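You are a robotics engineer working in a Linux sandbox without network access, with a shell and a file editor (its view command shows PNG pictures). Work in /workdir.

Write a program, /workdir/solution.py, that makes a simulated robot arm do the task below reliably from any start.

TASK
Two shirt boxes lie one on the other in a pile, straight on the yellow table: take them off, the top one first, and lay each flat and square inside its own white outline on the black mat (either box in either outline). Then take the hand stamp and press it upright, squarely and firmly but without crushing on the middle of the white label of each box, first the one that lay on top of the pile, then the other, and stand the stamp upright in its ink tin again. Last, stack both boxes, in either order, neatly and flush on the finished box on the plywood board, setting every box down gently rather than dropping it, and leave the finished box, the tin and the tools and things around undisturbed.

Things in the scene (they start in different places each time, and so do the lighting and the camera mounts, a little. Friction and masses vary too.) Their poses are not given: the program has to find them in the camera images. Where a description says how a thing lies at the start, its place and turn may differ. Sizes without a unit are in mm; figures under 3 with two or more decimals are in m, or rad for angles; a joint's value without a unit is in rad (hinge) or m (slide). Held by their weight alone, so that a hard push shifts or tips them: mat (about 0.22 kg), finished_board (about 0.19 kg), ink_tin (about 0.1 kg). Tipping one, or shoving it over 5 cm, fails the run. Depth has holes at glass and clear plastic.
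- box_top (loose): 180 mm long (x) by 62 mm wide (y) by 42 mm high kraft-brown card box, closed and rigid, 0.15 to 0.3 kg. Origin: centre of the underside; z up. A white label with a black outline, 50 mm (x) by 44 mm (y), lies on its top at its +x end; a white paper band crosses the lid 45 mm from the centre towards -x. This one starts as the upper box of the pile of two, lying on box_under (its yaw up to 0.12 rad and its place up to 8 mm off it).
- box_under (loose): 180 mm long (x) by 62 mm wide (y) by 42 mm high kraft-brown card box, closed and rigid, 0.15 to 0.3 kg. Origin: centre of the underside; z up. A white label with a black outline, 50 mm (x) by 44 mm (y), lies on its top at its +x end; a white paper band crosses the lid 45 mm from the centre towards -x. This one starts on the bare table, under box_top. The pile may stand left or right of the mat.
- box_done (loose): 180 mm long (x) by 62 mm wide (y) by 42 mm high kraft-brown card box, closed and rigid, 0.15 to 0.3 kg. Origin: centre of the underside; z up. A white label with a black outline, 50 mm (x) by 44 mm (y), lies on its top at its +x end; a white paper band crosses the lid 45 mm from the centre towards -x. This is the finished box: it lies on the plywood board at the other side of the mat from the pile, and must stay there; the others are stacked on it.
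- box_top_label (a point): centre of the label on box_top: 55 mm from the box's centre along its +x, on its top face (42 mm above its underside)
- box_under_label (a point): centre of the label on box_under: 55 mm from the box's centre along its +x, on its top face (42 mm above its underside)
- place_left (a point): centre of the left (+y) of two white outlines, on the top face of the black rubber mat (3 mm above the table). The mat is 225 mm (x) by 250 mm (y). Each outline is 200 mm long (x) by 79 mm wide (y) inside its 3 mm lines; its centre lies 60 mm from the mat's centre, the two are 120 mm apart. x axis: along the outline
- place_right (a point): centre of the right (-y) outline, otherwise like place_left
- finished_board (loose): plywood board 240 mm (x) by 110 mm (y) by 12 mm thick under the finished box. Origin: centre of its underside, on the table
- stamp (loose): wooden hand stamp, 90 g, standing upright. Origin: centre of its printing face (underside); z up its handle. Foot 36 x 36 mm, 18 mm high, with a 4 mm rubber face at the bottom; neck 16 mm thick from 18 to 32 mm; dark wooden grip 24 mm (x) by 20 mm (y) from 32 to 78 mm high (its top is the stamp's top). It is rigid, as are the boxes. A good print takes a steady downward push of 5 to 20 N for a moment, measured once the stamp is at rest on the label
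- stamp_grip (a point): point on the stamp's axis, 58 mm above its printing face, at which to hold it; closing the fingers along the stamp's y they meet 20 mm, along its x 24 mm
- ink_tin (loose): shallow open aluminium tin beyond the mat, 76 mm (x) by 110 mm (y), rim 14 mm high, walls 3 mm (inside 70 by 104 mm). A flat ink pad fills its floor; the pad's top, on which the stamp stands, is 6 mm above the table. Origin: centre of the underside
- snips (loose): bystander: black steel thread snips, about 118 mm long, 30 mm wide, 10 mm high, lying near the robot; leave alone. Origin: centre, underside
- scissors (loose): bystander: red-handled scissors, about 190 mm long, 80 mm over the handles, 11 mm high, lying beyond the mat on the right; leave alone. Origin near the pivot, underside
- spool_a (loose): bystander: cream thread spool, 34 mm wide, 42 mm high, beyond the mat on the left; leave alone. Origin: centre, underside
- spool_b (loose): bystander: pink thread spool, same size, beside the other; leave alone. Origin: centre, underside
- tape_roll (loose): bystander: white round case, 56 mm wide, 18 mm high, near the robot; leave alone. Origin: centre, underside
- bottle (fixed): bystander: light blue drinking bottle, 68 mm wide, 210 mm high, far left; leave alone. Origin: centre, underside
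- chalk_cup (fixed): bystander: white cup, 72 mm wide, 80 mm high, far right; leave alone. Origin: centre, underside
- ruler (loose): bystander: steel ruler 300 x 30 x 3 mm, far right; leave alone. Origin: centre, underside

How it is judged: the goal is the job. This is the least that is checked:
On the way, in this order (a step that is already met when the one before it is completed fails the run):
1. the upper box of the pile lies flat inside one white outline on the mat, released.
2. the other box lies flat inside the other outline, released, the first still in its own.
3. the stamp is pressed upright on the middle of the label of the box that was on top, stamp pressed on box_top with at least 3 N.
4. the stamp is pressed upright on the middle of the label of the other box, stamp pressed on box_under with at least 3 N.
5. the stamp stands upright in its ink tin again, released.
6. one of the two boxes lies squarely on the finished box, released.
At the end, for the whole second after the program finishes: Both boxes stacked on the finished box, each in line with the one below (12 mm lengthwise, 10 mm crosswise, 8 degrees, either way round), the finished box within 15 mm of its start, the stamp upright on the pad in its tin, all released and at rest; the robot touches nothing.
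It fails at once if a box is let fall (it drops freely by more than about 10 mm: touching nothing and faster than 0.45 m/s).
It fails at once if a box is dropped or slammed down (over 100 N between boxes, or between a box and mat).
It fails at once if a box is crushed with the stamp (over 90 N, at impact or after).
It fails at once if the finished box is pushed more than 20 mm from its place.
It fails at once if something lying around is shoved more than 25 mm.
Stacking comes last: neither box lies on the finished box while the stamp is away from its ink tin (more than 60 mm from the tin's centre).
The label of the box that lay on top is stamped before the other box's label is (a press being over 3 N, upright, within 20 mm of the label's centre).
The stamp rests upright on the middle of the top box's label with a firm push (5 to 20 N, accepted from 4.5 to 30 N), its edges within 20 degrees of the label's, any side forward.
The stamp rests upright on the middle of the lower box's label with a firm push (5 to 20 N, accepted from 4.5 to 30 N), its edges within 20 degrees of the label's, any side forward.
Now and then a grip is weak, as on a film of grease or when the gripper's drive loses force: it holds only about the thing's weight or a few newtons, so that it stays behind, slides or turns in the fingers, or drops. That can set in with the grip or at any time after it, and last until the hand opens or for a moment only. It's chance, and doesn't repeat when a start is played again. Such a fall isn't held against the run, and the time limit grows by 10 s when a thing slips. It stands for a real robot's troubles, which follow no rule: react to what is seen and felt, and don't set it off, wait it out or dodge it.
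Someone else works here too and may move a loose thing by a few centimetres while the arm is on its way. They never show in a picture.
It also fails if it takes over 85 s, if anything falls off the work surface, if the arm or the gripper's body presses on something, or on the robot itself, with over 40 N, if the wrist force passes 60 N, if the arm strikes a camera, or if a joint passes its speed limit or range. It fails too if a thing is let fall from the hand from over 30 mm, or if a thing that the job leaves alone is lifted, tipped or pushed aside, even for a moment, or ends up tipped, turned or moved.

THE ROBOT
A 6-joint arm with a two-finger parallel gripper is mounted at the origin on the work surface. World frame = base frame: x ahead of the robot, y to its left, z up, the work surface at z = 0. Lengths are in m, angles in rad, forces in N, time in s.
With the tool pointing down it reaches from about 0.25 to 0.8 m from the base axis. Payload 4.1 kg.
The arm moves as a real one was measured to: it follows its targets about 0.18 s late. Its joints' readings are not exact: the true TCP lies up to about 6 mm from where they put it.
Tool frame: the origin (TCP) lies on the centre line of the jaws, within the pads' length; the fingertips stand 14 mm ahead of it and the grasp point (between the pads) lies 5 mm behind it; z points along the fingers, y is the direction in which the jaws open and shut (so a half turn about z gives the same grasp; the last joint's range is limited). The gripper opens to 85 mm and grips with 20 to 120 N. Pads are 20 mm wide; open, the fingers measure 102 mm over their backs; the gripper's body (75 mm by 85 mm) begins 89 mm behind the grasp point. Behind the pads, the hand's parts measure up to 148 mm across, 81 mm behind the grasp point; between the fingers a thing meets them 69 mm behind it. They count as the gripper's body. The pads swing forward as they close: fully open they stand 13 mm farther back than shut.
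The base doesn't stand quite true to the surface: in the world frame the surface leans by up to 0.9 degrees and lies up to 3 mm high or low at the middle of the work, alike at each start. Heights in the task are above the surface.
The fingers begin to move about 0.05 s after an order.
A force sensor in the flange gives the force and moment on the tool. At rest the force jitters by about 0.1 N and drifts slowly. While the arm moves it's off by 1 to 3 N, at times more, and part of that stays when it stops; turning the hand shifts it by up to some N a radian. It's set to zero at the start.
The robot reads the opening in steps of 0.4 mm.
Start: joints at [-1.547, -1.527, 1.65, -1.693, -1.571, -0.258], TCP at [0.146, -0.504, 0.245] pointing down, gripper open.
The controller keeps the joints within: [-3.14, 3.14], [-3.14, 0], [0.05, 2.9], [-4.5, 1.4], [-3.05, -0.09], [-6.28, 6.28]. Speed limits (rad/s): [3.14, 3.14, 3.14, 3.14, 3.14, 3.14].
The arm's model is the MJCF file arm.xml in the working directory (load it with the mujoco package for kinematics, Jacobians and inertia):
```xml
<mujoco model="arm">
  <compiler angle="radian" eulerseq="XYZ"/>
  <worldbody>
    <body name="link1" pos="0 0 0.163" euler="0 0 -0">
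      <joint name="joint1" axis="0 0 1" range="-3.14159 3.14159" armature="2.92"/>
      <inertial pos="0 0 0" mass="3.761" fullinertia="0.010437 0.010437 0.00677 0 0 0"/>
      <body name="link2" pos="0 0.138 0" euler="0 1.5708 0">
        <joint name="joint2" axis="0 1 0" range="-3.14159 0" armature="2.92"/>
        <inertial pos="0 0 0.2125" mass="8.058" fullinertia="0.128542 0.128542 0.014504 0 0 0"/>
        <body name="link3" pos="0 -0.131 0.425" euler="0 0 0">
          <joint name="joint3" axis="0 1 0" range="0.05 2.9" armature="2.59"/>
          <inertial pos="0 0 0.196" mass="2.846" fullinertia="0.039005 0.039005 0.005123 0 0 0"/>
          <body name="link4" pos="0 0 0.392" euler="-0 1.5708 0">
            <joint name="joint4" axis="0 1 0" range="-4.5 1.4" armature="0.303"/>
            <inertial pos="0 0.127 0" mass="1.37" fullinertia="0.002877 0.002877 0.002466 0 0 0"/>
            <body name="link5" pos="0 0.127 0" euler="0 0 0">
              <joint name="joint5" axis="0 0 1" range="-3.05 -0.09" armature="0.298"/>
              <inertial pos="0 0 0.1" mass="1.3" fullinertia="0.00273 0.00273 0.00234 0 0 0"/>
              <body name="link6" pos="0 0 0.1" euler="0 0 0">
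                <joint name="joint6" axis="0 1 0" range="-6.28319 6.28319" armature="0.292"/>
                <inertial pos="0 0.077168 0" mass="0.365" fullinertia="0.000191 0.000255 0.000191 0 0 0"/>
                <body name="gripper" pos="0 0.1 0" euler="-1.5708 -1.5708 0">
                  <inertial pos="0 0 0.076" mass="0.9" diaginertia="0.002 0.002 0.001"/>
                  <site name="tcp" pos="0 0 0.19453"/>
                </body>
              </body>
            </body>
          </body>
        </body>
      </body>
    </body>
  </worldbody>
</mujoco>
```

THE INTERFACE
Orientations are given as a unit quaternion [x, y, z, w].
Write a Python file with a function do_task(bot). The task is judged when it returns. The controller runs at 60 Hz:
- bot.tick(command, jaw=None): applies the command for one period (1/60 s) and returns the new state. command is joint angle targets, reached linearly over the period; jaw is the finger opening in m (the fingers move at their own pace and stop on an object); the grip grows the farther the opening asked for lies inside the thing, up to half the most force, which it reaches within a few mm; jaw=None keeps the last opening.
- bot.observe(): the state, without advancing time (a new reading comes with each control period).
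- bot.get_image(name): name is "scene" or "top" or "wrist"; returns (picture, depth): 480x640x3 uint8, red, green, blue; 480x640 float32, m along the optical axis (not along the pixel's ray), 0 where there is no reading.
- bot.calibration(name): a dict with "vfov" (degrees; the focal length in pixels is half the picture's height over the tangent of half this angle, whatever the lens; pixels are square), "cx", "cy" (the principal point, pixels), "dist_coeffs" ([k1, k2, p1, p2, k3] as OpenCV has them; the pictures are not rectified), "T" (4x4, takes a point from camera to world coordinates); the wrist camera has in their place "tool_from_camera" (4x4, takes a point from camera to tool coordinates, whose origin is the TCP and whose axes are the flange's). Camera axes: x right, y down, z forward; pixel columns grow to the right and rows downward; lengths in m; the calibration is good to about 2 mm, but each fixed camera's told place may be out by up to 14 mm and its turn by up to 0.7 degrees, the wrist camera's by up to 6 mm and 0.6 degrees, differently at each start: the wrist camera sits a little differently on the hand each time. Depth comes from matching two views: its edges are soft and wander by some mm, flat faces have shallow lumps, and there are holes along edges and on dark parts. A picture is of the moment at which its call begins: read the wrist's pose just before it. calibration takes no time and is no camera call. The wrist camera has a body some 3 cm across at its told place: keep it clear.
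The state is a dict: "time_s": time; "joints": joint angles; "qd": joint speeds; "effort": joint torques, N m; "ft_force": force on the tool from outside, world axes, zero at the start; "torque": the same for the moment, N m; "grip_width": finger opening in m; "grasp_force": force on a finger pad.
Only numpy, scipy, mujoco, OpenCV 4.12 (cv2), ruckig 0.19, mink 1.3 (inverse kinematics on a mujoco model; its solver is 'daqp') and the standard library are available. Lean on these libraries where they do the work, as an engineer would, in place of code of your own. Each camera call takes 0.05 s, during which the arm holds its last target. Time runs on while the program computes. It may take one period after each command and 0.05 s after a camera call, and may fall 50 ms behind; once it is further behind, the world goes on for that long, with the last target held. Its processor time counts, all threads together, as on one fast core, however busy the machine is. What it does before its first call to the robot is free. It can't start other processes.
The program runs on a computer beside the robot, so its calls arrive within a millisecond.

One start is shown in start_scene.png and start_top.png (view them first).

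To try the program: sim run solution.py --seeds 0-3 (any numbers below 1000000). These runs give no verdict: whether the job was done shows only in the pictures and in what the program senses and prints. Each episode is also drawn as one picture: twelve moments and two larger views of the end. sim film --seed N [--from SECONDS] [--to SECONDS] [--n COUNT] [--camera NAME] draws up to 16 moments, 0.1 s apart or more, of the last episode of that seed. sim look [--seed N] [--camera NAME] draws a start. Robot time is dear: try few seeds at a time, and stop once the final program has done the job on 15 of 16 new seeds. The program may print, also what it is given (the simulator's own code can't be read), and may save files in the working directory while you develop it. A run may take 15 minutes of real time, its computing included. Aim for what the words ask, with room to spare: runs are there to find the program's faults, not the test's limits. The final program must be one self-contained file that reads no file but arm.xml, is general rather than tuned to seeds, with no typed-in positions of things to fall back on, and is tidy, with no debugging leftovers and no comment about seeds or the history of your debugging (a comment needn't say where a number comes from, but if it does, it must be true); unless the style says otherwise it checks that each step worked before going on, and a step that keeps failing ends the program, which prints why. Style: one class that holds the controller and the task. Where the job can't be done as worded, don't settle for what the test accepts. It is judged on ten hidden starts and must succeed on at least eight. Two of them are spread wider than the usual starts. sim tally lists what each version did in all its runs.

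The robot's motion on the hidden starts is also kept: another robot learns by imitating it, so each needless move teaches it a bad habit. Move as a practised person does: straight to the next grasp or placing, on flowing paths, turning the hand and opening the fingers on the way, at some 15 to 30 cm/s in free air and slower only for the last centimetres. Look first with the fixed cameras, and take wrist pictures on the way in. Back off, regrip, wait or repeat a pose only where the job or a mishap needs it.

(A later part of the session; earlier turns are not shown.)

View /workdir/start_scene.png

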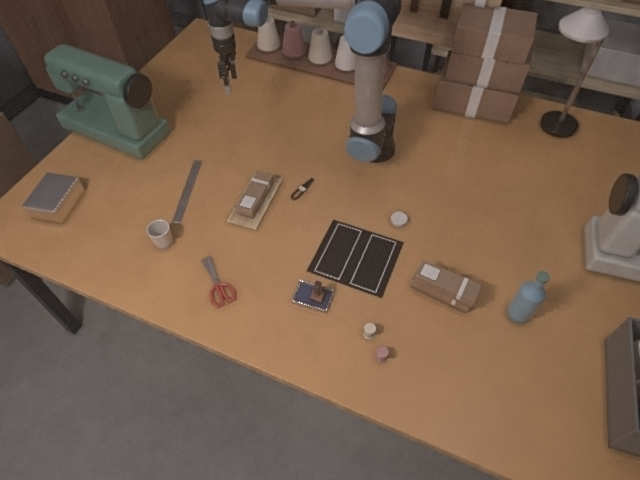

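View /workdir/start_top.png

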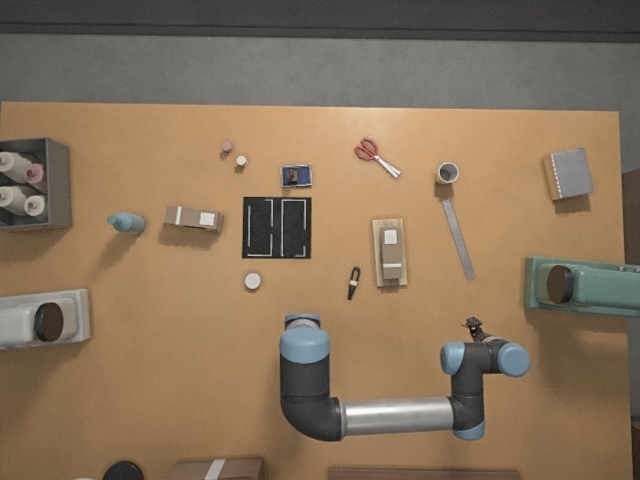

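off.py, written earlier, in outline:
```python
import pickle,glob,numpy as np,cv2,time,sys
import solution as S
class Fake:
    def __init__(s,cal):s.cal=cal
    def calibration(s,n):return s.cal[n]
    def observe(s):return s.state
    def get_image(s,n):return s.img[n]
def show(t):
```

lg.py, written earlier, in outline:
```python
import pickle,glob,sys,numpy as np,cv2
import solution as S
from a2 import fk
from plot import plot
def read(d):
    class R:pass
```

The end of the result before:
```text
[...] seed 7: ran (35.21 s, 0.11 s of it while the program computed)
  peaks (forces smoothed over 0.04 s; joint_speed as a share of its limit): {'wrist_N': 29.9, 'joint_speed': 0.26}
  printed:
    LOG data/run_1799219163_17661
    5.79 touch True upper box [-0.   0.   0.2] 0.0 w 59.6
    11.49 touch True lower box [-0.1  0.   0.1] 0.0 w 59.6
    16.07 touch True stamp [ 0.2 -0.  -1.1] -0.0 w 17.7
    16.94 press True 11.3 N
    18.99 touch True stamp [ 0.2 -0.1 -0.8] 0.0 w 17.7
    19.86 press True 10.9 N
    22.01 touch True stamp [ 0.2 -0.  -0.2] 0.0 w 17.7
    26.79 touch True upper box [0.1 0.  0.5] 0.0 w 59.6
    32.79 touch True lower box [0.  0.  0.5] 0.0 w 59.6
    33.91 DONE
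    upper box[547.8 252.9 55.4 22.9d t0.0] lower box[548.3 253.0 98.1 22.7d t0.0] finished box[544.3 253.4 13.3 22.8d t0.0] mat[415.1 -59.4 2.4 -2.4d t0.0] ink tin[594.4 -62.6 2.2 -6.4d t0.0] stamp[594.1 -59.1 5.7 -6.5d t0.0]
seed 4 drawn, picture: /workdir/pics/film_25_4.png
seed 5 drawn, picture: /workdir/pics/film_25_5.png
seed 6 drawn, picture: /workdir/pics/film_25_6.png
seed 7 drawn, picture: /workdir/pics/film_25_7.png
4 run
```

```bash
cd /workdir; python lg.py 17660 plot; cat > key.py <<'E'
# wrist pictures at the two presses and when leaving the mat for the stamp, one row per run
from off import *
import lg
rows=[]
for k in sys.argv[1:]:
    r=lg.read(lg.find(k));row=[]
    F=r.F[:,2];st=[l for l in r.looks if l[5]=='stamp']
    pr=[l for l in st if F[min(np.searchsorted(r.t,l[2]-.02),len(F)-1)]>8 and F[np.searchsorted(r.t,l[2]-.5)]>6]
    for l in pr[:2]:row.append(cv2.resize(load(r.dir+'/p%03d.pkl'%l[1])[2][170:330,230:410,::-1],(360,320),interpolation=2))
    for dt in(.7,):
        l=min(st,key=lambda l:abs(l[2]-pr[0][2]-dt));row.append(cv2.resize(load(r.dir+'/p%03d.pkl'%l[1])[2][...,::-1],(427,320),interpolation=3))
    row.append(cv2.resize(load(r.dir+'/p%03d.pkl'%r.looks[-1][1])[2][...,::-1],(427,320),interpolation=3))
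    rows.append(np.hstack(row))
cv2.imwrite('pics/m.png',np.vstack(rows))
E
python key.py 17657 17660 17663 17661; python lg.py 17660 ticks 18.5 19.3 | cut -c1-130
```

View /workdir/pics/f.png

View /workdir/pics/m.png

```text
18.500 [487.1 -39.6 121.2] [514.5 -29.4 122.1] F [ 3.4 -3.6 -0.8] M [-20.3  -8.2   5.6] w 17.7 g 59.5
18.517 [485.1 -40.5 121. ] [511.7 -30.5 122.1] F [ 2.8 -3.6 -1.4] M [-20.7  -3.4   5.3] w 17.7 g 59.5
18.533 [483.3 -41.4 120.9] [509.  -31.5 122. ] F [ 3.6 -2.7 -1.7] M [-13.  -16.7   5.5] w 17.7 g 59.5
18.550 [481.7 -42.2 120.8] [506.4 -32.5 121.9] F [ 3.8 -1.9 -1.8] M [-12.1 -16.3   5.5] w 17.7 g 59.5
18.567 [480.2 -43.  120.7] [503.9 -33.5 121.9] F [ 4.  -1.9 -1.2] M [-13.8 -17.3   5.4] w 17.7 g 59.5
18.583 [478.8 -43.7 120.5] [501.4 -34.4 121.8] F [ 3.9 -2.3 -1.4] M [-12.5 -16.2   7.6] w 17.7 g 59.5
18.600 [477.4 -44.4 120.4] [499.  -35.4 121.7] F [ 3.6 -2.1 -1. ] M [-14.  -14.2   5.6] w 17.7 g 59.5
18.617 [473.8 -46.  119.8] [496.6 -36.4 121.6] F [ 2.5 -2.  -0.3] M [-13.3 -12.3   5. ] w 17.7 g 59.5
18.683 [470.  -47.6 118.9] [488.  -40.  121.2] F [ 2.4 -2.4 -1.1] M [-17.4 -12.1   6.1] w 17.7 g 59.5
18.700 [468.6 -48.3 118.4] [486.1 -40.8 121. ] F [ 2.9 -1.9 -1. ] M [-19.3  -8.1   6.5] w 17.7 g 59.5
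18.717 [467.5 -48.8 117.6] [484.3 -41.6 120.8] F [ 3.2 -2.1 -0.8] M [-12.6 -17.3   6.4] w 17.7 g 59.5
18.733 [466.5 -49.3 116.8] [482.7 -42.3 120.7] F [ 3.4 -2.3 -0.6] M [ -8.2 -18.2   5.5] w 17.7 g 59.4
18.750 [465.9 -49.6 115.7] [481.  -43.  120.5] F [ 3.4 -2.5 -0.9] M [-13.9 -18.6   5.5] w 17.7 g 59.5
18.767 [465.4 -49.9 114.7] [479.4 -43.8 120.2] F [ 3.6 -2.6 -0.4] M [-16.1 -18.    5.6] w 17.7 g 59.6
18.783 [465.3 -50.  113.5] [477.8 -44.5 119.9] F [ 3.2 -2.4 -0.7] M [-16.6 -14.    4.7] w 17.7 g 59.6
18.800 [465.1 -50.2 110.8] [476.3 -45.1 119.6] F [ 2.8 -2.3 -0.5] M [-17.5 -13.3   4.8] w 18.1 g 50.2
18.867 [468.7 -48.6 117.9] [471.4 -47.4 117.2] F [ 2.6 -2.1 -0.4] M [-17.1 -13.8   6.6] w 19.6 g 7.1
18.883 [468.7 -48.6 117.9] [470.4 -47.8 116.4] F [ 2.5 -2.3 -0.2] M [-15.8 -14.5   6.9] w 19.6 g 6.8
18.900 [468.7 -48.6 117.9] [469.6 -48.1 115.7] F [ 2.1 -2.7 -1.4] M [-24.3  -9.1   7. ] w 19.6 g 6.3
18.917 [468.7 -48.6 117.9] [469.  -48.3 115.3] F [ 1.2 -2.5 -2.8] M [-20.5   9.5   5.9] w 17.7 g 41.4
18.933 [468.7 -48.6 117.9] [468.5 -48.5 115.1] F [ 2.4 -2.4 -1.9] M [-18.5  -8.2   5.3] w 17.0 g 65.8
18.950 [468.7 -48.6 117.9] [468.3 -48.5 115.2] F [ 2.6 -2.1 -1.4] M [-16.3 -11.7   5.2] w 17.0 g 65.7
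19.017 [468.7 -48.6 117.7] [468.3 -48.7 116.1] F [ 3.1 -1.9 -0.7] M [-13.8 -18.7   5.1] w 17.0 g 65.7
19.033 [468.5 -48.7 117.1] [468.4 -48.7 116.4] F [ 3.1 -2.  -0.6] M [-13.6 -19.6   4.7] w 17.0 g 65.7
19.050 [468.2 -48.9 116.4] [468.4 -48.7 116.6] F [ 2.9 -2.2 -0.8] M [-13.7 -20.3   4.8] w 17.0 g 65.7
19.067 [467.9 -49.1 115.5] [468.5 -48.7 116.8] F [ 2.9 -2.1 -0.5] M [-14.4 -20.1   4. ] w 17.0 g 65.7
19.083 [467.5 -49.2 114.6] [468.5 -48.7 116.9] F [ 3.1 -2.4 -0.6] M [-13.  -21.1   5. ] w 17.0 g 65.7
19.100 [467.3 -49.4 113.9] [468.5 -48.7 117. ] F [ 3.2 -2.2 -0.4] M [-13.1 -21.5   4.7] w 17.0 g 65.7
19.117 [467.  -49.5 113.2] [468.5 -48.7 116.9] F [ 3.1 -2.3 -0.5] M [-12.8 -21.6   5.2] w 17.0 g 65.7
19.133 [466.8 -49.7 112.5] [468.5 -48.8 116.8] F [ 3.1 -2.1 -0.5] M [-12.8 -20.7   4.7] w 17.0 g 65.7
19.150 [466.6 -49.8 111.9] [468.4 -48.8 116.6] F [ 2.9 -2.1 -0.5] M [-13.4 -19.3   3.9] w 17.0 g 65.7
19.167 [466.4 -49.9 111.4] [468.2 -48.9 116.3] F [ 2.7 -2.2 -0.5] M [-12.7 -20.1   5.1] w 17.0 g 65.7
19.183 [466.2 -50.  111. ] [468.1 -48.9 115.9] F [ 2.8 -1.6 -0.5] M [-12.3 -19.7   4.7] w 17.0 g 65.7
19.200 [466.1 -50.1 110.6] [467.9 -49.  115.5] F [ 3.  -2.  -0.4] M [-12.8 -19.6   5.3] w 17.0 g 65.7
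19.217 [465.9 -50.1 110.2] [467.8 -49.1 115.1] F [ 3.3 -2.  -0.6] M [-11.5 -19.3   5.3] w 17.0 g 65.7
19.233 [465.8 -50.2 110. ] [467.6 -49.2 114.6] F [ 3.3 -2.  -0.7] M [-12.1 -18.4   5.3] w 17.0 g 65.7
19.250 [465.8 -50.2 109.8] [467.3 -49.3 114.1] F [ 3.  -2.3 -0.6] M [-13.7 -18.3   4.9] w 17.0 g 65.7
19.267 [465.7 -50.3 109.6] [467.2 -49.4 113.6] F [ 3.4 -2.3 -0.6] M [-14.  -20.4   6. ] w 17.0 g 65.7
19.283 [465.7 -50.3 109.5] [467.  -49.5 113.2] F [ 3.3 -2.  -0.9] M [-14.9 -20.1   6.4] w 17.0 g 65.7
19.300 [465.6 -50.3 109.3] [466.8 -49.6 112.7] F [ 3.3 -2.3 -0.8] M [-14.6 -21.6   5.2] w 17.0 g 65.7
```

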